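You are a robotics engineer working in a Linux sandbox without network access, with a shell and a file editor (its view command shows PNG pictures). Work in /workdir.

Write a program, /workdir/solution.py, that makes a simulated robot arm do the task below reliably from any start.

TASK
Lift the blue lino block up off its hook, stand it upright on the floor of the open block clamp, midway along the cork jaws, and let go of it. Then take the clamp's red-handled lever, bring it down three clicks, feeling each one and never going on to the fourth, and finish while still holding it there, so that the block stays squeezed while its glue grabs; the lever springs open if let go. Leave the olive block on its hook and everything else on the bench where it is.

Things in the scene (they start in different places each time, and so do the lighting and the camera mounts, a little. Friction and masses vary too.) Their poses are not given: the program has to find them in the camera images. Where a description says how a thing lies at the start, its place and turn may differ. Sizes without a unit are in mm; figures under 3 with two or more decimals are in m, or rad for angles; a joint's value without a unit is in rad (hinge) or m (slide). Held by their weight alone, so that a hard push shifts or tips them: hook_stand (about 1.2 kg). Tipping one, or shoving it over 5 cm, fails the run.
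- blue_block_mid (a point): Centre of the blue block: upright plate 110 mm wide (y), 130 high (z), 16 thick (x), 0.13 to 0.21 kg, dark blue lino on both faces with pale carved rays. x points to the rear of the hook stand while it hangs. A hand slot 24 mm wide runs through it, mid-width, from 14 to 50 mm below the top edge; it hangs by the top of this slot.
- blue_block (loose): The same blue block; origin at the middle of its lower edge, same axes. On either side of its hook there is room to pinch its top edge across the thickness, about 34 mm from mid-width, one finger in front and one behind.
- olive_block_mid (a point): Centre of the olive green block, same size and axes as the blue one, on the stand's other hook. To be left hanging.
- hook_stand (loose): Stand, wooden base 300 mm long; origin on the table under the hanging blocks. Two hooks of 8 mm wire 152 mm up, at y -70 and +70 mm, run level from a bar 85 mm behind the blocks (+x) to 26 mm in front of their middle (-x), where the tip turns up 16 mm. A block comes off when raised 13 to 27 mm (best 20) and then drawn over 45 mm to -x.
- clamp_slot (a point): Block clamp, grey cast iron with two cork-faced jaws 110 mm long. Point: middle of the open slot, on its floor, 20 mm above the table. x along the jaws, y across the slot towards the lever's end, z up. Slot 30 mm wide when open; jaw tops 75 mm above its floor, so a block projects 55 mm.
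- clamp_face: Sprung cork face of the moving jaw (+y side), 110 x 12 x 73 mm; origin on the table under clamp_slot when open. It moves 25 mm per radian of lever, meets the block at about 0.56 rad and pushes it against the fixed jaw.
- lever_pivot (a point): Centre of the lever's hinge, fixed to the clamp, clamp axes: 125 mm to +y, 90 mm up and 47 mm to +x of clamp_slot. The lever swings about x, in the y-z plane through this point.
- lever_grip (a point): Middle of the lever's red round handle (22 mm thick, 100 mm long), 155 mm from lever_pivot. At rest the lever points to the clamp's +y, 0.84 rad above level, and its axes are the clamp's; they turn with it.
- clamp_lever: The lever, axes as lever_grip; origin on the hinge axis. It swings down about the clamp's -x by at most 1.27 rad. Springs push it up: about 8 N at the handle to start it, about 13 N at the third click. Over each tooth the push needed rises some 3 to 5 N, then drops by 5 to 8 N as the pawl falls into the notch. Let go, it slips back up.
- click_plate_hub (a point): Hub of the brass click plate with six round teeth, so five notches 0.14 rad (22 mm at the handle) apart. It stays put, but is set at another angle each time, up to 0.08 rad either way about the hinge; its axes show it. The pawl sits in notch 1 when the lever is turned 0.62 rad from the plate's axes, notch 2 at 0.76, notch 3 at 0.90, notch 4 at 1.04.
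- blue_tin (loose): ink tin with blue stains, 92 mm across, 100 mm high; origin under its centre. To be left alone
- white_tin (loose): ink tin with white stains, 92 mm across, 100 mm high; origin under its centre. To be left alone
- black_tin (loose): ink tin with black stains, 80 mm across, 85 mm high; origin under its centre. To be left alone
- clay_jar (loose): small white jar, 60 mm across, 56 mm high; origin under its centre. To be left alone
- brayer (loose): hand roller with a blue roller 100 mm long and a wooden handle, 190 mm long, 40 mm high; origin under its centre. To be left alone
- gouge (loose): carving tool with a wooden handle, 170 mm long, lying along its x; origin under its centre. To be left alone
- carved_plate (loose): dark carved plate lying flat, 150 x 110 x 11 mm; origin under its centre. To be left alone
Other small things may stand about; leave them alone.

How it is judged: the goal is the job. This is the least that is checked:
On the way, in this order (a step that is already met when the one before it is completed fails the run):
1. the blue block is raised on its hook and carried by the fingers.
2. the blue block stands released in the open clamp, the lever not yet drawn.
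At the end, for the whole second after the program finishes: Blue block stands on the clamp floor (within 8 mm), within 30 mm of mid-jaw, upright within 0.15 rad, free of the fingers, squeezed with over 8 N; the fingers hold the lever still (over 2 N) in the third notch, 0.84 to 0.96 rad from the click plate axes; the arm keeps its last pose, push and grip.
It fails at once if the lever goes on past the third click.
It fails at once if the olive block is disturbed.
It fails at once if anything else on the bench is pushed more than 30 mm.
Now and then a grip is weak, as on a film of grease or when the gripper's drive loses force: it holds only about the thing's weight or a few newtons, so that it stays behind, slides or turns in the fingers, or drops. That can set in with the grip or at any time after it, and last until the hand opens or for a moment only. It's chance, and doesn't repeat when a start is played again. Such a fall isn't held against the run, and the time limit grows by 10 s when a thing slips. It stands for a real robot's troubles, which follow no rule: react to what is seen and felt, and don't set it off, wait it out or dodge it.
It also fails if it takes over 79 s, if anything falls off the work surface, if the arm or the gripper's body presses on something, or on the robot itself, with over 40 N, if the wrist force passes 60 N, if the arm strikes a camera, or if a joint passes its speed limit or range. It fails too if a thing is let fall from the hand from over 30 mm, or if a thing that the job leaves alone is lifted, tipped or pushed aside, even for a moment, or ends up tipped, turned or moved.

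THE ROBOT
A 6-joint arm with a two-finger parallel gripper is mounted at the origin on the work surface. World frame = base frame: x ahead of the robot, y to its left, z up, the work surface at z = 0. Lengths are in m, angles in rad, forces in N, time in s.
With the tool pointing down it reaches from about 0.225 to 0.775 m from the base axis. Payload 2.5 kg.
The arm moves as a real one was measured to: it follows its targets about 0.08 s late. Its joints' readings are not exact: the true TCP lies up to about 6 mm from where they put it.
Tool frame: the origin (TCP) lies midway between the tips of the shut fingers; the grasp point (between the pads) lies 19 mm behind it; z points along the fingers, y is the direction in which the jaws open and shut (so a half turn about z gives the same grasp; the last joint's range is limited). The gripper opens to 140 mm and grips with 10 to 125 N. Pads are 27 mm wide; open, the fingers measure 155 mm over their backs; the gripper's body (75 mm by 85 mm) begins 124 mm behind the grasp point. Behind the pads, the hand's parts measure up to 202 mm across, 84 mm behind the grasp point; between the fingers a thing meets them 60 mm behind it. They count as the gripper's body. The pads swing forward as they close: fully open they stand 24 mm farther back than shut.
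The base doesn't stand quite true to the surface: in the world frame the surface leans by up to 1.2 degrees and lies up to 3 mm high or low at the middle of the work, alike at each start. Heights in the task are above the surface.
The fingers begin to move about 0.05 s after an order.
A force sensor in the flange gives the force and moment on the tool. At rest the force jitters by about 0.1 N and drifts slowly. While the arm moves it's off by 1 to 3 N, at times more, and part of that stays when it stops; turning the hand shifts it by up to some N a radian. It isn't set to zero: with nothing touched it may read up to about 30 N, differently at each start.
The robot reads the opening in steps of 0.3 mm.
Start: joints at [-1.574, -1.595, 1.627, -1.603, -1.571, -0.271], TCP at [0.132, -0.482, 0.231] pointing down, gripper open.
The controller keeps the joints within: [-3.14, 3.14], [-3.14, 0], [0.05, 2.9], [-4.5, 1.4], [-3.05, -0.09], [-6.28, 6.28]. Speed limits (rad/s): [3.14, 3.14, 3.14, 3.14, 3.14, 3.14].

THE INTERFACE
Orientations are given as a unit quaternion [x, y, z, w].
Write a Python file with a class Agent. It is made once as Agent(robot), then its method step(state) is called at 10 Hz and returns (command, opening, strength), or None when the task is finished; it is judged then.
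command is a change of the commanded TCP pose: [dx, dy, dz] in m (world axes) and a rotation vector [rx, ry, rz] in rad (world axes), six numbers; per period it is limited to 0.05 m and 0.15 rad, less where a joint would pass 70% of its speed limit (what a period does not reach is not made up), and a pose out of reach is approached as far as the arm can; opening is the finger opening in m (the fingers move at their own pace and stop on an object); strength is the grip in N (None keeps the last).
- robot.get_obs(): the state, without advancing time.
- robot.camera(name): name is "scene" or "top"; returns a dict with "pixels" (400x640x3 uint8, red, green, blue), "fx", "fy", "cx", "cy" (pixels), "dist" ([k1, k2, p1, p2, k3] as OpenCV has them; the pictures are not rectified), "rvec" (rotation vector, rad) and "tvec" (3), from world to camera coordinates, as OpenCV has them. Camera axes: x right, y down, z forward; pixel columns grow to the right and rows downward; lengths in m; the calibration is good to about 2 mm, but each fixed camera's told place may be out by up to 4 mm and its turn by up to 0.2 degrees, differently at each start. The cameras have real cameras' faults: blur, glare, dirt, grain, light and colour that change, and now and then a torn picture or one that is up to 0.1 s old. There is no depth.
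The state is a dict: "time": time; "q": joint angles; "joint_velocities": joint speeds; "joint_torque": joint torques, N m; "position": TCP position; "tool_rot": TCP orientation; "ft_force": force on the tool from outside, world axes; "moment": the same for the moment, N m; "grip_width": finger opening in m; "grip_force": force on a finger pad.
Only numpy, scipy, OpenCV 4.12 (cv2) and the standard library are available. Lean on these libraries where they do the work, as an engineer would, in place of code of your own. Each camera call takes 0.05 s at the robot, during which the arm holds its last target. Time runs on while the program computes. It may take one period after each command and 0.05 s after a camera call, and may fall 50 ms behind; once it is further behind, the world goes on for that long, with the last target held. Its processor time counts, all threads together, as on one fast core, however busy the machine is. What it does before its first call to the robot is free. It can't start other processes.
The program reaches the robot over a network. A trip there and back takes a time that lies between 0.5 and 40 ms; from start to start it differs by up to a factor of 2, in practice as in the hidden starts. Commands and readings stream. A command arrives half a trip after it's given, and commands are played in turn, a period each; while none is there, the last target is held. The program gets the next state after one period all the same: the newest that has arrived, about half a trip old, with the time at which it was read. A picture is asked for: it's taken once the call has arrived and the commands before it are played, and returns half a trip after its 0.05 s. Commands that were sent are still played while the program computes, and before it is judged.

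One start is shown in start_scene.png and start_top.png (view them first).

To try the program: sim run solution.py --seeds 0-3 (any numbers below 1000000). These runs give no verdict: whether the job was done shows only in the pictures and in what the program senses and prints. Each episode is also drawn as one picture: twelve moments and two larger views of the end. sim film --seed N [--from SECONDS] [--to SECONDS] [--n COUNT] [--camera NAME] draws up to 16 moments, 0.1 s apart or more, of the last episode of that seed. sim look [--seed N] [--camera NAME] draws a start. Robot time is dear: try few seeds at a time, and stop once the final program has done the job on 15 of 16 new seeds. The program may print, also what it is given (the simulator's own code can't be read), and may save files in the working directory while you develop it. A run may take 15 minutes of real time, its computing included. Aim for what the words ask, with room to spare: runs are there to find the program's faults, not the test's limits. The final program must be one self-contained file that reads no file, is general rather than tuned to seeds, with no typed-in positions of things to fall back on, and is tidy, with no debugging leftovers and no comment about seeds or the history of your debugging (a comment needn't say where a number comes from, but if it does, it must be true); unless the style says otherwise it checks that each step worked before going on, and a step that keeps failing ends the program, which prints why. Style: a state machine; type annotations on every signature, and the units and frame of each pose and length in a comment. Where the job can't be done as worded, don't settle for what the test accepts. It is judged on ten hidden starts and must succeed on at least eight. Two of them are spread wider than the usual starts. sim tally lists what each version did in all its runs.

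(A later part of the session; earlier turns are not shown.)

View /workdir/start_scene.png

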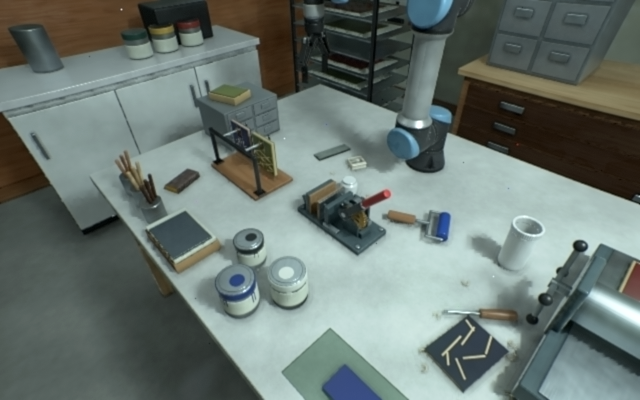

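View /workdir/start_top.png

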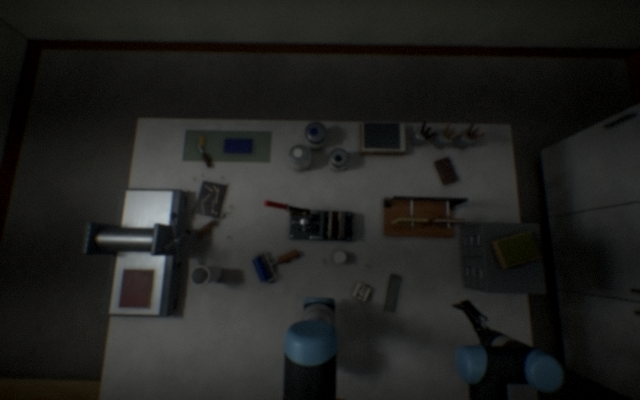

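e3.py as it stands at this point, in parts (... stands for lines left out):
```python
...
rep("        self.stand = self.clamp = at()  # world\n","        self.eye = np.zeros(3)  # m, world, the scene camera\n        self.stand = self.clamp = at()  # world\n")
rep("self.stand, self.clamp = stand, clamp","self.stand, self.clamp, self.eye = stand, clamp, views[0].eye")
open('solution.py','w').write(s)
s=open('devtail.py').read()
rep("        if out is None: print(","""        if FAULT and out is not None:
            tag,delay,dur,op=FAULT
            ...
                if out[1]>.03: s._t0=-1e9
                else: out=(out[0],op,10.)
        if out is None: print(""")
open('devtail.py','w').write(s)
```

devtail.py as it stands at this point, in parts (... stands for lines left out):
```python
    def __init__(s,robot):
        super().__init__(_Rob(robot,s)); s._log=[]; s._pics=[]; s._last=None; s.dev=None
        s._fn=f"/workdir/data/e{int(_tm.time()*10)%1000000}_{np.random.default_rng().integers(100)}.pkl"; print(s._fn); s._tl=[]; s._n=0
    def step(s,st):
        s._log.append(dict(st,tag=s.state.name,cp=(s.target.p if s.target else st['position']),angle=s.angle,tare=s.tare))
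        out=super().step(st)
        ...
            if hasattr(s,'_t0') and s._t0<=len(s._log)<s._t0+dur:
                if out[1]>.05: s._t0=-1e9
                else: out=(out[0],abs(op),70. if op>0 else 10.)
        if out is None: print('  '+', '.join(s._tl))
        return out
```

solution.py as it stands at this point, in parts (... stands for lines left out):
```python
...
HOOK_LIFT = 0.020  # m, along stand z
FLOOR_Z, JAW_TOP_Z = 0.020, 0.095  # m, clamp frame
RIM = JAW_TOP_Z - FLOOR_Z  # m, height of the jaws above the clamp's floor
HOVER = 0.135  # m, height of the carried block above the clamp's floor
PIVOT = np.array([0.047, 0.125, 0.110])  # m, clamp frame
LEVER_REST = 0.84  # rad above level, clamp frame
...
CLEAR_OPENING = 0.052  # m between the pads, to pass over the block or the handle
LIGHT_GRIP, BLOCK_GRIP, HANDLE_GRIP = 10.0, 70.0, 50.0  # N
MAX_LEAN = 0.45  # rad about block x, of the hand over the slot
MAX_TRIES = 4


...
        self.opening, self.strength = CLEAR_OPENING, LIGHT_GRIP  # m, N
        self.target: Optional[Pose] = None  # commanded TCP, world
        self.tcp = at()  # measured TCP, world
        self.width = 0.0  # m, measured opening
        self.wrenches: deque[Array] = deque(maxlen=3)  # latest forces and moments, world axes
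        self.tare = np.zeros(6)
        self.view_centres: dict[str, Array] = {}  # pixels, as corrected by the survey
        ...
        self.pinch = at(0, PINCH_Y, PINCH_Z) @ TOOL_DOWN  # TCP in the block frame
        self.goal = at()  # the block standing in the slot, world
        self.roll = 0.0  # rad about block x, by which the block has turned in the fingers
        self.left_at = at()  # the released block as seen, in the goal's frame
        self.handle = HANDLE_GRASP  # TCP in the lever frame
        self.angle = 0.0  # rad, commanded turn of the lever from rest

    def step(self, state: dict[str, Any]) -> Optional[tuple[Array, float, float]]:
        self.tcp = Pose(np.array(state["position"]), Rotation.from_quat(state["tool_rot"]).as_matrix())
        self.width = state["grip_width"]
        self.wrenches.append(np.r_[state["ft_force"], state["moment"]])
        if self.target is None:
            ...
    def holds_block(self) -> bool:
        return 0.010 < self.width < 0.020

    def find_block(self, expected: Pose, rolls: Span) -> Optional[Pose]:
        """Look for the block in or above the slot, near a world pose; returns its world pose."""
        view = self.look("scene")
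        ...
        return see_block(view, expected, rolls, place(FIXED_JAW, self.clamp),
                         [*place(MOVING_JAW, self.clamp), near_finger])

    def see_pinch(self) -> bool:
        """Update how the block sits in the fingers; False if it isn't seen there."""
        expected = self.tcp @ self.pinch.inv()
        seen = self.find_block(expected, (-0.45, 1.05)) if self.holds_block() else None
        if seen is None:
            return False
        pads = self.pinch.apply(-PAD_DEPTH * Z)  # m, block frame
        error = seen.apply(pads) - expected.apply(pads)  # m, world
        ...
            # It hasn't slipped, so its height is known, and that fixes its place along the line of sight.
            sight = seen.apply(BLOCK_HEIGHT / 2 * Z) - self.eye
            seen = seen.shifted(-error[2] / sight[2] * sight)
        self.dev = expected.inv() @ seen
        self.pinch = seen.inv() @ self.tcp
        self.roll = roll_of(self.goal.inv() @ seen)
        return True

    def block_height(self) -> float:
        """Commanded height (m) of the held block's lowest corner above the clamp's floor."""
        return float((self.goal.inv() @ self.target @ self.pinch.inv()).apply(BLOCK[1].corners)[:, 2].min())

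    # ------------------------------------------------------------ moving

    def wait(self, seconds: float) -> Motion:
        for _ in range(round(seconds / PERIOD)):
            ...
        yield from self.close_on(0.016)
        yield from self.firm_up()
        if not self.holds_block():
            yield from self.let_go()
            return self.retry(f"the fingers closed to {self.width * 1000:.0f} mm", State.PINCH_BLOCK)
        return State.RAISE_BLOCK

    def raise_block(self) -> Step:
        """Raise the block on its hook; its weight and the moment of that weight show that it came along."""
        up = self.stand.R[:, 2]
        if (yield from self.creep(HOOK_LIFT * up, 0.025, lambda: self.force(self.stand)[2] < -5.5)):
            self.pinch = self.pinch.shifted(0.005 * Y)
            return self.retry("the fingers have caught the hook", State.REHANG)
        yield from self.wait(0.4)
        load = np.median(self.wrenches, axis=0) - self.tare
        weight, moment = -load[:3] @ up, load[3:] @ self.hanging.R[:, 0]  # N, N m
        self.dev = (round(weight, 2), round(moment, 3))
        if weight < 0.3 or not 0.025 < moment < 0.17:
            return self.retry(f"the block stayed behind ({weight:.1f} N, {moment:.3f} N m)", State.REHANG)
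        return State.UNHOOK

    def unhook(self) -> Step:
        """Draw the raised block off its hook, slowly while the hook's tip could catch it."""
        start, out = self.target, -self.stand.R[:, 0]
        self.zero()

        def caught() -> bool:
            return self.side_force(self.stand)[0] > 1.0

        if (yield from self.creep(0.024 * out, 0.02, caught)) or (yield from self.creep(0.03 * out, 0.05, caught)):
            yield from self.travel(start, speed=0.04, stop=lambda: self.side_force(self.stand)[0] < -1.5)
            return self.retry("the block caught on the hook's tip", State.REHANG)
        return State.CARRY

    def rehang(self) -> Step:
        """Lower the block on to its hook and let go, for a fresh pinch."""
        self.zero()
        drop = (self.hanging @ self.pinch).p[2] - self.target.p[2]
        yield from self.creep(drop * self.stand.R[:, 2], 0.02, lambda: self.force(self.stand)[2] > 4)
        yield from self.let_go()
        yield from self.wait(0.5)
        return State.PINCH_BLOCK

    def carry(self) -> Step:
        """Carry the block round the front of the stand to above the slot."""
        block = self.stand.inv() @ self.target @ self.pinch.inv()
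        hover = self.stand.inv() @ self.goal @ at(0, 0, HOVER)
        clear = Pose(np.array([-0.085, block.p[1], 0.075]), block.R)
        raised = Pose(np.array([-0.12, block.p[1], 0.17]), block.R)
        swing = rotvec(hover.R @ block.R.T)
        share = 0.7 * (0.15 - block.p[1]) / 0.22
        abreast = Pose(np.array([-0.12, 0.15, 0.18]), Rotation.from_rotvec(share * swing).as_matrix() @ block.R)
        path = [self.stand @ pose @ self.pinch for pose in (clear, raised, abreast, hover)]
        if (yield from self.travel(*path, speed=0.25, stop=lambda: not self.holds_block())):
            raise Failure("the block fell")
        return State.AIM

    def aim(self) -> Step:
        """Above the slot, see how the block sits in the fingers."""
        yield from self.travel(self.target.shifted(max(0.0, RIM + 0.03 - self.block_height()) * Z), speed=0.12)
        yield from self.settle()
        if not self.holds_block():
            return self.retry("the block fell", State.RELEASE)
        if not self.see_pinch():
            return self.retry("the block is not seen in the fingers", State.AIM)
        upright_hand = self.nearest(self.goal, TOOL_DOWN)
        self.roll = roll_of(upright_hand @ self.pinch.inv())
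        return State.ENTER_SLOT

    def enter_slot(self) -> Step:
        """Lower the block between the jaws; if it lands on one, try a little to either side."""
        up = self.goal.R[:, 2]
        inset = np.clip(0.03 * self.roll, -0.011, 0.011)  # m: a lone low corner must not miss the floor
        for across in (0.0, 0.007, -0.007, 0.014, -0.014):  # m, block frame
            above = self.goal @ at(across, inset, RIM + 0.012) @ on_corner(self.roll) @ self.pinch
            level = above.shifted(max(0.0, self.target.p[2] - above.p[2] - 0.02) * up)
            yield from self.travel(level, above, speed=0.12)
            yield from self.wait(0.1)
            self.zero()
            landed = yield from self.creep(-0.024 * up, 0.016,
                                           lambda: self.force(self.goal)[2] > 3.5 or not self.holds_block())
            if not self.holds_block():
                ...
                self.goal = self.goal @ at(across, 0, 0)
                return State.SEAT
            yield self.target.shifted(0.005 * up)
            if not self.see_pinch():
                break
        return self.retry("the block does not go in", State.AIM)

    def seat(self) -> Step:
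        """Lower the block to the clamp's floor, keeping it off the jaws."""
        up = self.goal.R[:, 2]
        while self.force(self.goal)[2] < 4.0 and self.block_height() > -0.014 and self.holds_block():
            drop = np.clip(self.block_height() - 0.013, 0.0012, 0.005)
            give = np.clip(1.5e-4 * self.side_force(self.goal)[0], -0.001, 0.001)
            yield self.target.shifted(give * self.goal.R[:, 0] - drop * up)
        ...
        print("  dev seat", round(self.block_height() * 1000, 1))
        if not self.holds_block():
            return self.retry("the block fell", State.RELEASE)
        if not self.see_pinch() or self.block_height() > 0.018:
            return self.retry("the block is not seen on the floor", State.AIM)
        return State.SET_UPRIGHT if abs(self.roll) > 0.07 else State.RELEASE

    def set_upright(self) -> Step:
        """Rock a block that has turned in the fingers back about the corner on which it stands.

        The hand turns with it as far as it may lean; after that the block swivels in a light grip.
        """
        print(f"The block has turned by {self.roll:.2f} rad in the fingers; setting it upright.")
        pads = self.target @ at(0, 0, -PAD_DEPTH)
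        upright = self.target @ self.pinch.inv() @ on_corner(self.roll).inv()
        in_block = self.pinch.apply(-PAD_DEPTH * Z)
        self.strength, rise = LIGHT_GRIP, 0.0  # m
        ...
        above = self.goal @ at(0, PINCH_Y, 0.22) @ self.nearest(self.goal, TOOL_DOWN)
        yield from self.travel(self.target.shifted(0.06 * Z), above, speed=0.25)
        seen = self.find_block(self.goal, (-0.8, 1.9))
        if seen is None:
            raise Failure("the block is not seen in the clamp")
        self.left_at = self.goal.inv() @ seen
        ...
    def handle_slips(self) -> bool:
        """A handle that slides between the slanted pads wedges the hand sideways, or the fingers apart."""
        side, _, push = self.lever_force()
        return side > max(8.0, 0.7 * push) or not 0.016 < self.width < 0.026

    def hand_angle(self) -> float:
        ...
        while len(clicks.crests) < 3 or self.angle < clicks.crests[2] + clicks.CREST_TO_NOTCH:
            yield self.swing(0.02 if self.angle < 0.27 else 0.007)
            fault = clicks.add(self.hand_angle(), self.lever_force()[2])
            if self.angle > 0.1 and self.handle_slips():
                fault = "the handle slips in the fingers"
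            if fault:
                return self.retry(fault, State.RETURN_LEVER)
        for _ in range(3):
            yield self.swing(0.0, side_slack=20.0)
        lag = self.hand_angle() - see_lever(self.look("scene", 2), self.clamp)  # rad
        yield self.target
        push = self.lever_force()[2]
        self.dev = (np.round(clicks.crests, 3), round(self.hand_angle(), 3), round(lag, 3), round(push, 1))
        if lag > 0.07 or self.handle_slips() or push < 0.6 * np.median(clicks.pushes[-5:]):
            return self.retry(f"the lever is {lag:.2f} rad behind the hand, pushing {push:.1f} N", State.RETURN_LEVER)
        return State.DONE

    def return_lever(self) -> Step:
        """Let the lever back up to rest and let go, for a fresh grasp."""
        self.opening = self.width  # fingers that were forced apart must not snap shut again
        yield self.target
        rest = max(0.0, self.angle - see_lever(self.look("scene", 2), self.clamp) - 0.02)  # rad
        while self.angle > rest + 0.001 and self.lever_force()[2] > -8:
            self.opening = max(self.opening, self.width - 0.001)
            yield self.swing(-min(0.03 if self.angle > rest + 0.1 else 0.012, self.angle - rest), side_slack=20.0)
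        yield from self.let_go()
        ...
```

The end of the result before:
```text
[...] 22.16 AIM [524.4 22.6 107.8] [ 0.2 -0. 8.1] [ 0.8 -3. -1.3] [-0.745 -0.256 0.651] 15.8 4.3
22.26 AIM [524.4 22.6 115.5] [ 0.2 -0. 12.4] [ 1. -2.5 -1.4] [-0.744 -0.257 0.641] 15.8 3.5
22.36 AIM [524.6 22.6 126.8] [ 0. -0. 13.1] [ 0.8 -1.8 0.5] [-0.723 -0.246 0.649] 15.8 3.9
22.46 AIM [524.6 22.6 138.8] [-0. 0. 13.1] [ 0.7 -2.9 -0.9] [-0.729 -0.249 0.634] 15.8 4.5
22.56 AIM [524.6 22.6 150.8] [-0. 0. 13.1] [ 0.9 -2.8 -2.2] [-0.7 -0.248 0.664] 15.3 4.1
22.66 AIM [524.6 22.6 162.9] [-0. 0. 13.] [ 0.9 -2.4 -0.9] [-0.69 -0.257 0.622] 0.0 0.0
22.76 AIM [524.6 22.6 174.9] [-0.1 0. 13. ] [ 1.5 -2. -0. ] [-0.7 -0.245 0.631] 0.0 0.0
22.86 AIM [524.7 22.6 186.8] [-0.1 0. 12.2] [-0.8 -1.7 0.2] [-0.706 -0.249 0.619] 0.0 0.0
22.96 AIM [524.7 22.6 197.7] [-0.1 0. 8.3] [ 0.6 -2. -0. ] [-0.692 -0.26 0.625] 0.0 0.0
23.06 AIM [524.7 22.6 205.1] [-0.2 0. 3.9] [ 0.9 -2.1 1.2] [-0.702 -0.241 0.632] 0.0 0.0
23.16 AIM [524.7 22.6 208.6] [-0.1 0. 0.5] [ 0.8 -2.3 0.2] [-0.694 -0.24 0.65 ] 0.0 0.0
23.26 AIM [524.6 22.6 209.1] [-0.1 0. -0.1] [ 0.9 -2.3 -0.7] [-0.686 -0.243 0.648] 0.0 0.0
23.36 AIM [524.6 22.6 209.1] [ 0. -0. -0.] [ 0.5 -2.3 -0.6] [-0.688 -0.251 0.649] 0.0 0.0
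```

```bash
cd /workdir; cat > e7.py <<'E'
exec(open('ed.py').read())
s=''.join(l for l in s.splitlines(True) if 'self.dev =' not in l and '  dev seat' not in l)
rep("MAX_TRIES = 4","MAX_TRIES = 5")
rep("        self.width = 0.0  # m, measured opening\n","        self.width, self.pad_force = 0.0, 0.0  # m, N, measured\n")
rep('self.width = state["grip_width"]','self.width, self.pad_force = state["grip_width"], state["grip_force"]')
rep("        self.left_at = at()","        self.seated = False  # the block was felt to reach the clamp's floor before it left the fingers\n        self.left_at = at()")
rep('''    def find_block(''','''    def grip_failing(self) -> bool:
        return self.pad_force < 0.4 * self.strength

    def find_block(''')
between("    def raise_block(","    def rehang(",'''    def raise_block(self) -> Step:
        """Raise the block on its hook; its weight and the moment of that weight show that it came along."""
        up = self.stand.R[:, 2]
        stopped = yield from self.creep(HOOK_LIFT * up, 0.025,
                                        lambda: self.force(self.stand)[2] < -6.0 or self.grip_failing())
        if not stopped:
            yield from self.wait(0.4)
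        if self.grip_failing():
            return self.retry("the grip has lost its force", State.REHANG)
        if stopped:
            self.pinch = self.pinch.shifted(0.005 * Y)
            return self.retry("the fingers have caught the hook", State.REHANG)
        load = np.median(self.wrenches, axis=0) - self.tare
        weight, moment = -load[:3] @ up, load[3:] @ self.hanging.R[:, 0]  # N, N m
        if weight < 0.2 or not 0.025 < moment < 0.18:
            return self.retry(f"the block stayed behind ({weight:.1f} N, {moment:.3f} N m)", State.REHANG)
        return State.UNHOOK

    def unhook(self) -> Step:
        """Draw the raised block off its hook, slowly while the hook's tip could catch it."""
        start, out = self.target, -self.stand.R[:, 0]
        self.zero()

        def caught() -> bool:
            return bool(self.side_force(self.stand)[0] > 1.0)

        if ((yield from self.creep(0.028 * out, 0.022, lambda: caught() or self.grip_failing()))
                or (yield from self.creep(0.026 * out, 0.05, caught))):
            reason = "the grip has lost its force" if self.grip_failing() else "the block caught on the hook's tip"
            yield from self.travel(start, speed=0.04, stop=lambda: self.side_force(self.stand)[0] < -1.5)
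            return self.retry(reason, State.REHANG)
        return State.CARRY

''')
between("    def carry(","    def enter_slot(",'''    def carry(self) -> Step:
        """Carry the block round the front of the stand, higher than the olive block, to above the slot."""
        block = self.stand.inv() @ self.target @ self.pinch.inv()  # this and the way points: stand frame
        hover = self.stand.inv() @ self.goal @ at(0, 0, HOVER)
        clear = Pose(np.array([-0.072, block.p[1], 0.075]), block.R)
        raised = Pose(np.array([-0.09, block.p[1], 0.18]), block.R)
        share = 0.7 * (0.17 - block.p[1]) / (0.17 + HOOK_Y)  # of the whole turn, made on passing the stand
        abreast = Pose(np.array([-0.12, 0.17, 0.19]),
                       Rotation.from_rotvec(share * rotvec(hover.R @ block.R.T)).as_matrix() @ block.R)
        path = [self.stand @ pose @ self.pinch for pose in (clear, raised, abreast, hover @ at(0, 0, 0.035), hover)]
        if (yield from self.travel(*path, speed=0.25, stop=lambda: not self.holds_block())):
            return self.retry("the block fell", State.RELEASE)
        return State.AIM

    def aim(self) -> Step:
        """Above the slot, see how the block sits in the fingers."""
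        self.seated = False
        if self.block_height() < RIM + 0.03:
            yield from self.travel(self.target.shifted((RIM + 0.03 - self.block_height()) * Z), speed=0.12)
        yield from self.settle()
        if not self.holds_block():
            return self.retry("the block fell", State.RELEASE)
        self.see_pinch()
        self.roll = roll_of(self.nearest(self.goal, TOOL_DOWN) @ self.pinch.inv())
        return State.ENTER_SLOT

''')
rep('''    def see_pinch(self) -> bool:
        """Update how the block sits in the fingers; False if it isn't seen there."""''','''    def see_pinch(self) -> None:
        """Update how the block sits in the fingers."""''')
rep(''' if self.holds_block() else None
        if seen is None:
            return False''','''
        if seen is None:
            print(f"{self.state.name}: the block is felt in the fingers but not seen; going by touch.")
            return''')
rep('''self.goal.inv() @ seen)
        return True
''','''self.goal.inv() @ seen)
''')
rep('''            if not self.see_pinch():
                break
''','''            yield from self.wait(0.1)
            self.see_pinch()
''')
rep("(0.0, 0.007, -0.007, 0.014, -0.014)","(0.0, 0.005, -0.005, 0.012, -0.012)")
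rep("-0.011, 0.011)","-0.008, 0.008)")
rep('''        if not self.see_pinch() or self.block_height() > 0.018:
            return self.retry("the block is not seen on the floor", State.AIM)
        return State.SET_UPRIGHT if abs(self.roll) > 0.07 else State.RELEASE
''','''        self.see_pinch()
        if self.block_height() > 0.018:
            return self.retry(f"the block stopped {self.block_height() * 1000:.0f} mm above the floor", State.AIM)
        if abs(self.roll) < 0.07:
            self.seated = self.block_height() > -0.01
            return State.RELEASE
        if abs((self.goal.inv() @ self.once_upright()).p[1]) > 0.025:
            return self.retry("the block has swung away from mid-jaw", State.AIM)
        return self.retry(f"the block has turned by {self.roll:.2f} rad in the fingers", State.SET_UPRIGHT)
''')
rep('''        print(f"The block has turned by {self.roll:.2f} rad in the fingers; setting it upright.")
''','')
rep("upright = self.target @ self.pinch.inv() @ on_corner(self.roll).inv()","upright = self.once_upright()")
rep('''    # ------------------------------------------------------------ moving
''','''    def once_upright(self) -> Pose:
        """The world pose of the held block if it were rocked back upright about its lowest corner."""
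        return self.target @ self.pinch.inv() @ on_corner(self.roll).inv()

    # ------------------------------------------------------------ moving
''')
between('''        if seen is None:
            raise Failure("the block is not seen in the clamp")''',"        _, along",'''        if seen is None and not self.seated:
            raise Failure("the block has fallen outside the clamp, and cannot be picked up from the bench")
        if seen is None:
            print("RELEASE: the block was felt to stand in the slot but is not seen; going by touch.")
        self.left_at = at() if seen is None else self.goal.inv() @ seen
''')
rep('''        return side > max(8.0, 0.7 * push) or not 0.016 < self.width < 0.026''','''        return side > max(8.0, 0.7 * push) or self.width > 0.026 or self.grip_failing()''')
rep("if self.angle > 0.1 and self.handle_slips():","if self.angle > 0.05 and self.handle_slips():")
rep('self.look("scene", 2), self.clamp)  # rad\n        yield','self.look("scene"), self.clamp)  # rad\n        yield')
rep("lag > 0.07","lag > 0.1")
between("    def return_lever(","        yield from self.let_go()\n        return State.GRASP_LEVER",'''    def return_lever(self) -> Step:
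        """Let the lever back up, and let go of it just short of rest, for a fresh grasp."""
        self.opening = self.width  # fingers that were forced apart must not snap shut again
        while self.angle > 0.12 and self.lever_force()[2] > -6.0:
            self.opening = max(self.opening, self.width - 0.001)
            yield self.swing(-0.03, side_slack=20.0)
''')
rep('''            yield from self.let_go()
            return self.retry(f"the fingers closed to {self.width * 1000:.0f} mm", State.PINCH_BLOCK)''','''            reason = f"the fingers closed to {self.width * 1000:.0f} mm"
            yield from self.let_go()
            return self.retry(reason, State.PINCH_BLOCK)''')
rep('''            yield from self.let_go()
            return self.retry(f"the fingers closed to {self.width * 1000:.0f} mm", State.GRASP_LEVER)''','''            reason = f"the fingers closed to {self.width * 1000:.0f} mm"
            yield from self.let_go()
            return self.retry(reason, State.GRASP_LEVER)''')
rep("# m, height of the carried block above the clamp's floor","# m above the clamp's floor, where the carried block is looked at")
open('solution.py','w').write(s)
s=open('devtail.py').read()
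rep("    def step(s,st):","""    def find_block(s,e,r):
        x=super().find_block(e,r); d=x and e.inv()@x
        s._notes.append(s.state.name+(f" {d.p[1]*1e3:.0f},{d.p[2]*1e3:.0f},{roll_of(d):.2f}" if x else ' None')); return x
    def step(s,st):""")
rep("s._tl=[];","s._tl=[]; s._notes=[];")
rep("print('  '+', '.join(s._tl))","print('  '+', '.join(s._tl)); print('  ',s._notes,'angle',round(s.hand_angle(),3))")
open('devtail.py','w').write(s)
E
python3 e7.py; sed -n '/^class Agent/,$p' solution.py; awk 'length>120' solution.py
```

```text
class Agent:
    def __init__(self, robot: Any) -> None:
        self.robot = robot
        self.handlers: dict[State, Callable[[], Step]] = {
            state: getattr(self, state.name.lower()) for state in State if state is not State.DONE}
        self.machine = self.run()
        self.state = State.SURVEY
        self.tries = {state: 0 for state in State}
        self.opening, self.strength = CLEAR_OPENING, LIGHT_GRIP  # m, N
        self.target: Optional[Pose] = None  # commanded TCP, world
        self.tcp = at()  # measured TCP, world
        self.width, self.pad_force = 0.0, 0.0  # m, N, measured
        self.wrenches: deque[Array] = deque(maxlen=3)  # latest forces and moments, world axes
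        self.tare = np.zeros(6)
        self.view_centres: dict[str, Array] = {}  # pixels, as corrected by the survey
        self.eye = np.zeros(3)  # m, world, the scene camera
        self.stand = self.clamp = at()  # world
        self.hanging = at()  # the blue block on its hook, world
        self.pinch = at(0, PINCH_Y, PINCH_Z) @ TOOL_DOWN  # TCP in the block frame
        self.goal = at()  # the block standing in the slot, world
        self.roll = 0.0  # rad about block x, by which the block has turned in the fingers
        self.seated = False  # the block was felt to reach the clamp's floor before it left the fingers
        self.left_at = at()  # the released block as seen, in the goal's frame
        self.handle = HANDLE_GRASP  # TCP in the lever frame
        self.angle = 0.0  # rad, commanded turn of the lever from rest

    def step(self, state: dict[str, Any]) -> Optional[tuple[Array, float, float]]:
        self.tcp = Pose(np.array(state["position"]), Rotation.from_quat(state["tool_rot"]).as_matrix())
        self.width, self.pad_force = state["grip_width"], state["grip_force"]
        self.wrenches.append(np.r_[state["ft_force"], state["moment"]])
        if self.target is None:
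            self.target = self.tcp
        try:
            target = next(self.machine)
        except StopIteration:
            return None
        command = np.r_[target.p - self.target.p, rotvec(target.R @ self.target.R.T)]
        self.target = target
        return command, self.opening, self.strength

    def run(self) -> Motion:
        try:
            while self.state is not State.DONE:
                self.tries[self.state] += 1
                if self.tries[self.state] > MAX_TRIES:
                    raise Failure(f"still not done after {MAX_TRIES} tries")
                self.state = yield from self.handlers[self.state]()
            print("Done: the block is clamped and the lever is held in the third notch.")
        except Failure as failure:
            print(f"Gave up in {self.state.name}: {failure}.")

    def retry(self, reason: str, state: State) -> State:
        print(f"{self.state.name}: {reason}; going to {state.name}.")
        return state

    # ------------------------------------------------------------ sensing

    def look(self, camera: str, count: int = 3) -> View:
        view = View([self.robot.camera(camera) for _ in range(count)], blur=0.9 if camera == "top" else 0.6)
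        view.centre = self.view_centres.get(camera, view.centre)
        return view

    def zero(self) -> None:
        self.tare = np.median(self.wrenches, axis=0)

    def force(self, frame: Pose) -> Array:
        """Force (N) on the tool since the last zero, in the axes of a world pose."""
        return frame.R.T @ (self.wrenches[-1] - self.tare)[:3]

    def side_force(self, frame: Pose) -> Array:
        """The same across the fingers only, taken from the moment, which is far less noisy."""
        return frame.R.T @ np.cross((self.wrenches[-1] - self.tare)[3:], self.tcp.R[:, 2]) / MOMENT_ARM

    def holds_block(self) -> bool:
        return 0.010 < self.width < 0.020

    def grip_failing(self) -> bool:
        return self.pad_force < 0.4 * self.strength

    def find_block(self, expected: Pose, rolls: Span) -> Optional[Pose]:
        """Look for the block in or above the slot, near a world pose; returns its world pose."""
        view = self.look("scene")
        facing = self.tcp if self.tcp.R[:, 1] @ (self.eye - self.tcp.p) > 0 else self.tcp @ turn(Z, np.pi)
        near_finger = FINGER.placed(facing @ at(0, self.width / 2, 0))
        return see_block(view, expected, rolls, place(FIXED_JAW, self.clamp),
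                         [*place(MOVING_JAW, self.clamp), near_finger])

    def see_pinch(self) -> None:
        """Update how the block sits in the fingers."""
        expected = self.tcp @ self.pinch.inv()
        seen = self.find_block(expected, (-0.45, 1.05))
        if seen is None:
            print(f"{self.state.name}: the block is felt in the fingers but not seen; going by touch.")
            return
        pads = self.pinch.apply(-PAD_DEPTH * Z)  # m, block frame
        error = seen.apply(pads) - expected.apply(pads)  # m, world
        if abs(roll_of(expected.inv() @ seen)) < 0.1 and abs(error[2]) < 0.014:
            # It hasn't slipped, so its height is known, and that fixes its place along the line of sight.
            sight = seen.apply(BLOCK_HEIGHT / 2 * Z) - self.eye
            seen = seen.shifted(-error[2] / sight[2] * sight)
        self.pinch = seen.inv() @ self.tcp
        self.roll = roll_of(self.goal.inv() @ seen)

    def block_height(self) -> float:
        """Commanded height (m) of the held block's lowest corner above the clamp's floor."""
        return float((self.goal.inv() @ self.target @ self.pinch.inv()).apply(BLOCK[1].corners)[:, 2].min())

    def once_upright(self) -> Pose:
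        """The world pose of the held block if it were rocked back upright about its lowest corner."""
        return self.target @ self.pinch.inv() @ on_corner(self.roll).inv()

    # ------------------------------------------------------------ moving

    def wait(self, seconds: float) -> Motion:
        for _ in range(round(seconds / PERIOD)):
            yield self.target

    def travel(self, *poses: Pose, speed: float = 0.3, stop: Callable[[], bool] = lambda: False) -> Motion:
        """Move smoothly past TCP poses (world) at speed (m/s); returns True if stop ended it early."""
        path = [self.target, *poses]
        legs = [max(np.linalg.norm(b.p - a.p) / speed, np.linalg.norm(rotvec(b.R @ a.R.T)) / 1.2, PERIOD)
                for a, b in zip(path, poses)]
        knots = np.r_[0, np.cumsum(legs)]
        times = np.clip(np.arange(-1, knots[-1] / PERIOD + 2) * PERIOD, 0, knots[-1])
        points = np.stack([np.interp(times, knots, [pose.p[i] for pose in path]) for i in range(3)], 1)
        points = uniform_filter1d(points, 3, axis=0, mode="nearest")
        times = np.clip(uniform_filter1d(times, 3, mode="nearest"), 0, knots[-1])
        turns = Slerp(knots, Rotation.from_matrix([pose.R for pose in path]))(times).as_matrix()
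        for p, R in zip(points[1:], turns[1:]):
            if stop():
                return True
            yield Pose(p, R)
        return False

    def settle(self) -> Motion:
        """Let the arm come to rest in free space, and make up what the controller may have left out."""
        wanted = self.target
        for _ in range(MAX_TRIES):
            yield from self.wait(0.3)
            if np.linalg.norm(self.tcp.p - wanted.p) < 0.002 and np.linalg.norm(rotvec(self.tcp.R @ wanted.R.T)) < 0.01:
                return
            yield from self.wait(0.3)
            self.target = self.tcp
            yield from self.travel(wanted, speed=0.1)
        raise Failure("the arm does not reach its pose")

    def creep(self, offset: Array, speed: float, stop: Callable[[], bool]) -> Motion:
        """Shift the TCP by offset (m, world) at an even speed (m/s); returns True if stop ended it."""
        start = self.target
        count = max(1, round(np.linalg.norm(offset) / speed / PERIOD))
        for i in range(1, count + 2):
            yield start.shifted(offset * min(i / count, 1))
            if stop():
                return True
        return False

    def close_on(self, thickness: float) -> Motion:
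        """Close gently on a thing of this thickness (m), giving way to whichever finger touches first."""
        self.strength = LIGHT_GRIP
        for _ in range(30):
            self.opening = max(0.0, self.opening - 0.005)
            push = self.side_force(self.tcp)[1]
            if self.opening < thickness - 0.008 and self.width < thickness + 0.002 and abs(push) < 2.0:
                break
            gain = 5e-5 if self.width < thickness + 0.001 else 1e-4  # m/N
            yield self.target @ at(0, np.clip(gain * push, -0.0012, 0.0012), 0)
        self.opening = 0.0

    def firm_up(self) -> Motion:
        self.strength = BLOCK_GRIP
        yield from self.wait(0.3)

    def let_go(self) -> Motion:
        self.opening = max(CLEAR_OPENING, self.width + 0.01)
        yield from self.wait(0.4)

    def nearest(self, frame: Pose, grasp: Pose) -> Pose:
        """Of the grasp (TCP in a frame given in the world) and its half turn, the one nearer the hand's."""
        return grasp if (frame @ grasp).R[:, 1] @ self.target.R[:, 1] > 0 else grasp @ turn(Z, np.pi)

    # ------------------------------------------------------------ states

    def survey(self) -> Step:
        """Find the stand, the blue block's hook and the clamp."""
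        yield self.target
        views = [self.look("scene", 4), self.look("top", 4)]
        told = [view.centre for view in views]
        stand = locate(views, STAND_MARKS, STAND)
        if stand is None:
            return self.retry("the hook stand is not seen", State.SURVEY)
        olive = [oliveness(views, stand @ at(0, side * HOOK_Y, HANG_Z)) for side in (-1, 1)]
        if abs(olive[0] - olive[1]) < 0.04:
            return self.retry("the two blocks look alike", State.SURVEY)
        for view, centre in zip(views, told):
            view.centre = centre
        clamp = locate(views, CLAMP_MARKS, CLAMP)
        if clamp is None:
            return self.retry("the clamp is not seen", State.SURVEY)
        self.stand, self.clamp, self.eye = stand, clamp, views[0].eye
        self.view_centres = {"scene": views[0].centre, "top": views[1].centre}

        side = -1 if olive[0] < olive[1] else 1
        self.hanging = stand @ at(0, side * HOOK_Y, HANG_Z) @ turn(Z, 0 if side > 0 else np.pi)
        if np.linalg.norm((self.hanging @ self.pinch).p[:2]) > REACH:  # pinch on the olive block's side instead
            self.hanging = self.hanging @ turn(Z, np.pi)
        self.pinch = self.nearest(self.hanging, self.pinch)
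        self.goal = clamp @ at(0, 0, FLOOR_Z) @ turn(Z, np.pi / 2)
        yield from self.travel((self.hanging @ at(0, 0, 0.085) @ self.pinch), speed=0.35)
        return State.PINCH_BLOCK

    def pinch_block(self) -> Step:
        """Pinch the hanging block, aiming a little in front of it, since it has more play that way."""
        grasp = (self.hanging @ self.pinch).shifted(-0.002 * self.stand.R[:, 0])
        if self.target.p[2] > grasp.p[2] + 0.03:
            yield from self.travel(grasp @ at(0, 0, -0.055), speed=0.15)
            self.zero()
        blocked = yield from self.travel(grasp, speed=0.08, stop=lambda: self.force(self.stand)[2] > 6)
        if blocked:
            yield from self.travel(grasp @ at(0, 0, -0.085), speed=0.1)
            self.opening += 0.015
            return self.retry("the fingers met something on the way down", State.PINCH_BLOCK)
        yield from self.settle()
        yield from self.wait(0.2)
        self.zero()
        yield from self.close_on(0.016)
        yield from self.firm_up()
        if not self.holds_block():
            reason = f"the fingers closed to {self.width * 1000:.0f} mm"
            yield from self.let_go()
            return self.retry(reason, State.PINCH_BLOCK)
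        return State.RAISE_BLOCK

    def raise_block(self) -> Step:
        """Raise the block on its hook; its weight and the moment of that weight show that it came along."""
        up = self.stand.R[:, 2]
        stopped = yield from self.creep(HOOK_LIFT * up, 0.025,
                                        lambda: self.force(self.stand)[2] < -6.0 or self.grip_failing())
        if not stopped:
            yield from self.wait(0.4)
        if self.grip_failing():
            return self.retry("the grip has lost its force", State.REHANG)
        if stopped:
            self.pinch = self.pinch.shifted(0.005 * Y)
            return self.retry("the fingers have caught the hook", State.REHANG)
        load = np.median(self.wrenches, axis=0) - self.tare
        weight, moment = -load[:3] @ up, load[3:] @ self.hanging.R[:, 0]  # N, N m
        if weight < 0.2 or not 0.025 < moment < 0.18:
            return self.retry(f"the block stayed behind ({weight:.1f} N, {moment:.3f} N m)", State.REHANG)
        return State.UNHOOK

    def unhook(self) -> Step:
        """Draw the raised block off its hook, slowly while the hook's tip could catch it."""
        start, out = self.target, -self.stand.R[:, 0]
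        self.zero()

        def caught() -> bool:
            return bool(self.side_force(self.stand)[0] > 1.0)

        if ((yield from self.creep(0.028 * out, 0.022, lambda: caught() or self.grip_failing()))
                or (yield from self.creep(0.026 * out, 0.05, caught))):
            reason = "the grip has lost its force" if self.grip_failing() else "the block caught on the hook's tip"
            yield from self.travel(start, speed=0.04, stop=lambda: self.side_force(self.stand)[0] < -1.5)
            return self.retry(reason, State.REHANG)
        return State.CARRY

    def rehang(self) -> Step:
        """Lower the block on to its hook and let go, for a fresh pinch."""
        self.zero()
        drop = (self.hanging @ self.pinch).p[2] - self.target.p[2]
        yield from self.creep(drop * self.stand.R[:, 2], 0.02, lambda: self.force(self.stand)[2] > 4)
        yield from self.let_go()
        yield from self.wait(0.5)
        return State.PINCH_BLOCK

    def carry(self) -> Step:
        """Carry the block round the front of the stand, higher than the olive block, to above the slot."""
        block = self.stand.inv() @ self.target @ self.pinch.inv()  # this and the way points: stand frame
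        hover = self.stand.inv() @ self.goal @ at(0, 0, HOVER)
        clear = Pose(np.array([-0.072, block.p[1], 0.075]), block.R)
        raised = Pose(np.array([-0.09, block.p[1], 0.18]), block.R)
        share = 0.7 * (0.17 - block.p[1]) / (0.17 + HOOK_Y)  # of the whole turn, made on passing the stand
        abreast = Pose(np.array([-0.12, 0.17, 0.19]),
                       Rotation.from_rotvec(share * rotvec(hover.R @ block.R.T)).as_matrix() @ block.R)
        path = [self.stand @ pose @ self.pinch for pose in (clear, raised, abreast, hover @ at(0, 0, 0.035), hover)]
        if (yield from self.travel(*path, speed=0.25, stop=lambda: not self.holds_block())):
            return self.retry("the block fell", State.RELEASE)
        return State.AIM

    def aim(self) -> Step:
        """Above the slot, see how the block sits in the fingers."""
        self.seated = False
        if self.block_height() < RIM + 0.03:
            yield from self.travel(self.target.shifted((RIM + 0.03 - self.block_height()) * Z), speed=0.12)
        yield from self.settle()
        if not self.holds_block():
            return self.retry("the block fell", State.RELEASE)
        self.see_pinch()
        self.roll = roll_of(self.nearest(self.goal, TOOL_DOWN) @ self.pinch.inv())
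        return State.ENTER_SLOT

    def enter_slot(self) -> Step:
        """Lower the block between the jaws; if it lands on one, try a little to either side."""
        up = self.goal.R[:, 2]
        inset = np.clip(0.03 * self.roll, -0.008, 0.008)  # m: a lone low corner must not miss the floor
        for across in (0.0, 0.005, -0.005, 0.012, -0.012):  # m, block frame
            above = self.goal @ at(across, inset, RIM + 0.012) @ on_corner(self.roll) @ self.pinch
            level = above.shifted(max(0.0, self.target.p[2] - above.p[2] - 0.02) * up)
            yield from self.travel(level, above, speed=0.12)
            yield from self.wait(0.1)
            self.zero()
            landed = yield from self.creep(-0.024 * up, 0.016,
                                           lambda: self.force(self.goal)[2] > 3.5 or not self.holds_block())
            if not self.holds_block():
                return self.retry("the block fell", State.RELEASE)
            if not landed:
                self.goal = self.goal @ at(across, 0, 0)
                return State.SEAT
            yield self.target.shifted(0.005 * up)
            yield from self.wait(0.1)
            self.see_pinch()
        return self.retry("the block does not go in", State.AIM)

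    def seat(self) -> Step:
        """Lower the block to the clamp's floor, keeping it off the jaws."""
        up = self.goal.R[:, 2]
        while self.force(self.goal)[2] < 4.0 and self.block_height() > -0.014 and self.holds_block():
            drop = np.clip(self.block_height() - 0.013, 0.0012, 0.005)
            give = np.clip(1.5e-4 * self.side_force(self.goal)[0], -0.001, 0.001)
            yield self.target.shifted(give * self.goal.R[:, 0] - drop * up)
        yield self.target.shifted((self.tcp.p[2] - self.target.p[2] + 0.0002) * up)
        yield from self.wait(0.2)
        if not self.holds_block():
            return self.retry("the block fell", State.RELEASE)
        self.see_pinch()
        if self.block_height() > 0.018:
            return self.retry(f"the block stopped {self.block_height() * 1000:.0f} mm above the floor", State.AIM)
        if abs(self.roll) < 0.07:
            self.seated = self.block_height() > -0.01
            return State.RELEASE
        if abs((self.goal.inv() @ self.once_upright()).p[1]) > 0.025:
            return self.retry("the block has swung away from mid-jaw", State.AIM)
        return self.retry(f"the block has turned by {self.roll:.2f} rad in the fingers", State.SET_UPRIGHT)

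    def set_upright(self) -> Step:
        """Rock a block that has turned in the fingers back about the corner on which it stands.

        The hand turns with it as far as it may lean; after that the block swivels in a light grip.
        """
        pads = self.target @ at(0, 0, -PAD_DEPTH)
        upright = self.once_upright()
        in_block = self.pinch.apply(-PAD_DEPTH * Z)
        self.strength, rise = LIGHT_GRIP, 0.0  # m
        for roll in np.linspace(self.roll, 0, int(abs(self.roll) / 0.025) + 3)[1:]:
            push = self.force(self.goal)[2]
            rise += np.clip(1e-4 * (push - np.clip(push, 3.0, 8.0)), -0.0002, 0.0015)
            lean = turn(self.goal.R[:, 0], np.clip(roll - self.roll, -MAX_LEAN, MAX_LEAN))
            yield Pose((upright @ on_corner(roll)).apply(in_block) + rise * Z, lean.R @ pads.R) @ at(0, 0, PAD_DEPTH)
        yield from self.wait(0.2)
        return State.RELEASE

    def release(self) -> Step:
        """Let go, and see that the block stands upright in the middle of the slot."""
        yield from self.let_go()
        above = self.goal @ at(0, PINCH_Y, 0.22) @ self.nearest(self.goal, TOOL_DOWN)
        yield from self.travel(self.target.shifted(0.06 * Z), above, speed=0.25)
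        seen = self.find_block(self.goal, (-0.8, 1.9))
        if seen is None and not self.seated:
            raise Failure("the block has fallen outside the clamp, and cannot be picked up from the bench")
        if seen is None:
            print("RELEASE: the block was felt to stand in the slot but is not seen; going by touch.")
        self.left_at = at() if seen is None else self.goal.inv() @ seen
        _, along, height = self.left_at.p
        if abs(along) > 0.02 or abs(height) > 0.025 or abs(roll_of(self.left_at)) > 0.2:
            return self.retry(f"the block stands {along * 1000:.0f} mm off mid-jaw, {height * 1000:.0f} mm up, "
                              f"turned by {roll_of(self.left_at):.2f} rad", State.PINCH_IN_SLOT)
        rest = self.clamp @ lever_frame(0)
        yield from self.travel(rest @ self.nearest(rest, HANDLE_GRASP) @ at(0, 0, -0.07))
        return State.GRASP_LEVER

    def pinch_in_slot(self) -> Step:
        """Take a badly placed block up again by its upper edge."""
        pads = self.left_at.apply([0, 0.03, PINCH_Z + PAD_DEPTH])  # m, goal frame
        pads[2] = max(pads[2], RIM + PAD_DEPTH + 0.012)
        lean = np.clip(roll_of(self.left_at), -MAX_LEAN, MAX_LEAN)
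        grasp = self.goal @ at(*pads) @ turn(X, lean) @ at(0, 0, -PAD_DEPTH) @ self.nearest(self.goal, TOOL_DOWN)
        yield from self.travel(grasp.shifted(0.07 * Z), speed=0.2)
        yield from self.settle()
        self.zero()
        if (yield from self.travel(grasp, speed=0.05, stop=lambda: self.force(self.goal)[2] > 6)):
            return self.retry("the fingers met something on the way down", State.RELEASE)
        yield from self.settle()
        self.zero()
        yield from self.close_on(0.016)
        yield from self.firm_up()
        if not self.holds_block():
            return self.retry(f"the fingers closed to {self.width * 1000:.0f} mm", State.RELEASE)
        self.pinch = (self.goal @ self.left_at).inv() @ grasp
        return State.AIM

    def grasp_lever(self) -> Step:
        """Take the middle of the handle, square to the lever."""
        self.angle = 0.0
        rest = self.clamp @ lever_frame(0)
        yield from self.travel(rest @ self.nearest(rest, HANDLE_GRASP), speed=0.08)
        yield from self.settle()
        yield from self.wait(0.2)
        self.zero()
        yield from self.close_on(0.022)
        if not 0.016 < self.width < 0.026:
            reason = f"the fingers closed to {self.width * 1000:.0f} mm"
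            yield from self.let_go()
            return self.retry(reason, State.GRASP_LEVER)
        self.handle = rest.inv() @ self.target
        for _ in range(25):  # the pads swing forward as they tighten, so tighten slowly and give way
            if abs(self.lever_force()[0]) < 6.0:
                if self.strength >= HANDLE_GRIP:
                    break
                self.strength += 5.0
            yield self.swing(0.0)
        return State.DRAW_LEVER

    def swing(self, change: float, side_slack: float = 2.0) -> Pose:
        """The TCP target (world) with the lever turned on by change (rad).

        The hand gives way to forces off the lever's arc: along the lever, and sideways beyond side_slack (N).
        """
        self.angle += change
        force, slack = self.lever_force(), np.array([side_slack, 2.0, np.inf])
        self.handle = self.handle.shifted(np.clip(2.5e-5 * (force - np.clip(force, -slack, slack)), -6e-4, 6e-4))
        return self.clamp @ lever_frame(self.angle) @ self.handle

    def lever_force(self) -> Array:
        """Force (N) of the lever on the hand, in lever axes: z is the push."""
        return self.force(self.clamp @ lever_frame(self.angle))

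    def handle_slips(self) -> bool:
        """A handle that slides between the slanted pads wedges the hand sideways, or the fingers apart."""
        side, _, push = self.lever_force()
        return side > max(8.0, 0.7 * push) or self.width > 0.026 or self.grip_failing()

    def hand_angle(self) -> float:
        """How far (rad) the hand has turned about the hinge."""
        return LEVER_REST - float(rotvec((self.clamp.inv() @ self.tcp @ self.handle.inv()).R)[0])

    def draw_lever(self) -> Step:
        """Draw the lever down through three clicks and stop in the third notch."""
        clicks = ClickCounter()
        while len(clicks.crests) < 3 or self.angle < clicks.crests[2] + clicks.CREST_TO_NOTCH:
            yield self.swing(0.02 if self.angle < 0.27 else 0.007)
            fault = clicks.add(self.hand_angle(), self.lever_force()[2])
            if self.angle > 0.05 and self.handle_slips():
                fault = "the handle slips in the fingers"
            if fault:
                return self.retry(fault, State.RETURN_LEVER)
        for _ in range(3):
            yield self.swing(0.0, side_slack=20.0)
        lag = self.hand_angle() - see_lever(self.look("scene"), self.clamp)  # rad
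        yield self.target
        push = self.lever_force()[2]
        if lag > 0.1 or self.handle_slips() or push < 0.6 * np.median(clicks.pushes[-5:]):
            return self.retry(f"the lever is {lag:.2f} rad behind the hand, pushing {push:.1f} N", State.RETURN_LEVER)
        return State.DONE

    def return_lever(self) -> Step:
        """Let the lever back up, and let go of it just short of rest, for a fresh grasp."""
        self.opening = self.width  # fingers that were forced apart must not snap shut again
        while self.angle > 0.12 and self.lever_force()[2] > -6.0:
            self.opening = max(self.opening, self.width - 0.001)
            yield self.swing(-0.03, side_slack=20.0)
        yield from self.let_go()
        return State.GRASP_LEVER
```

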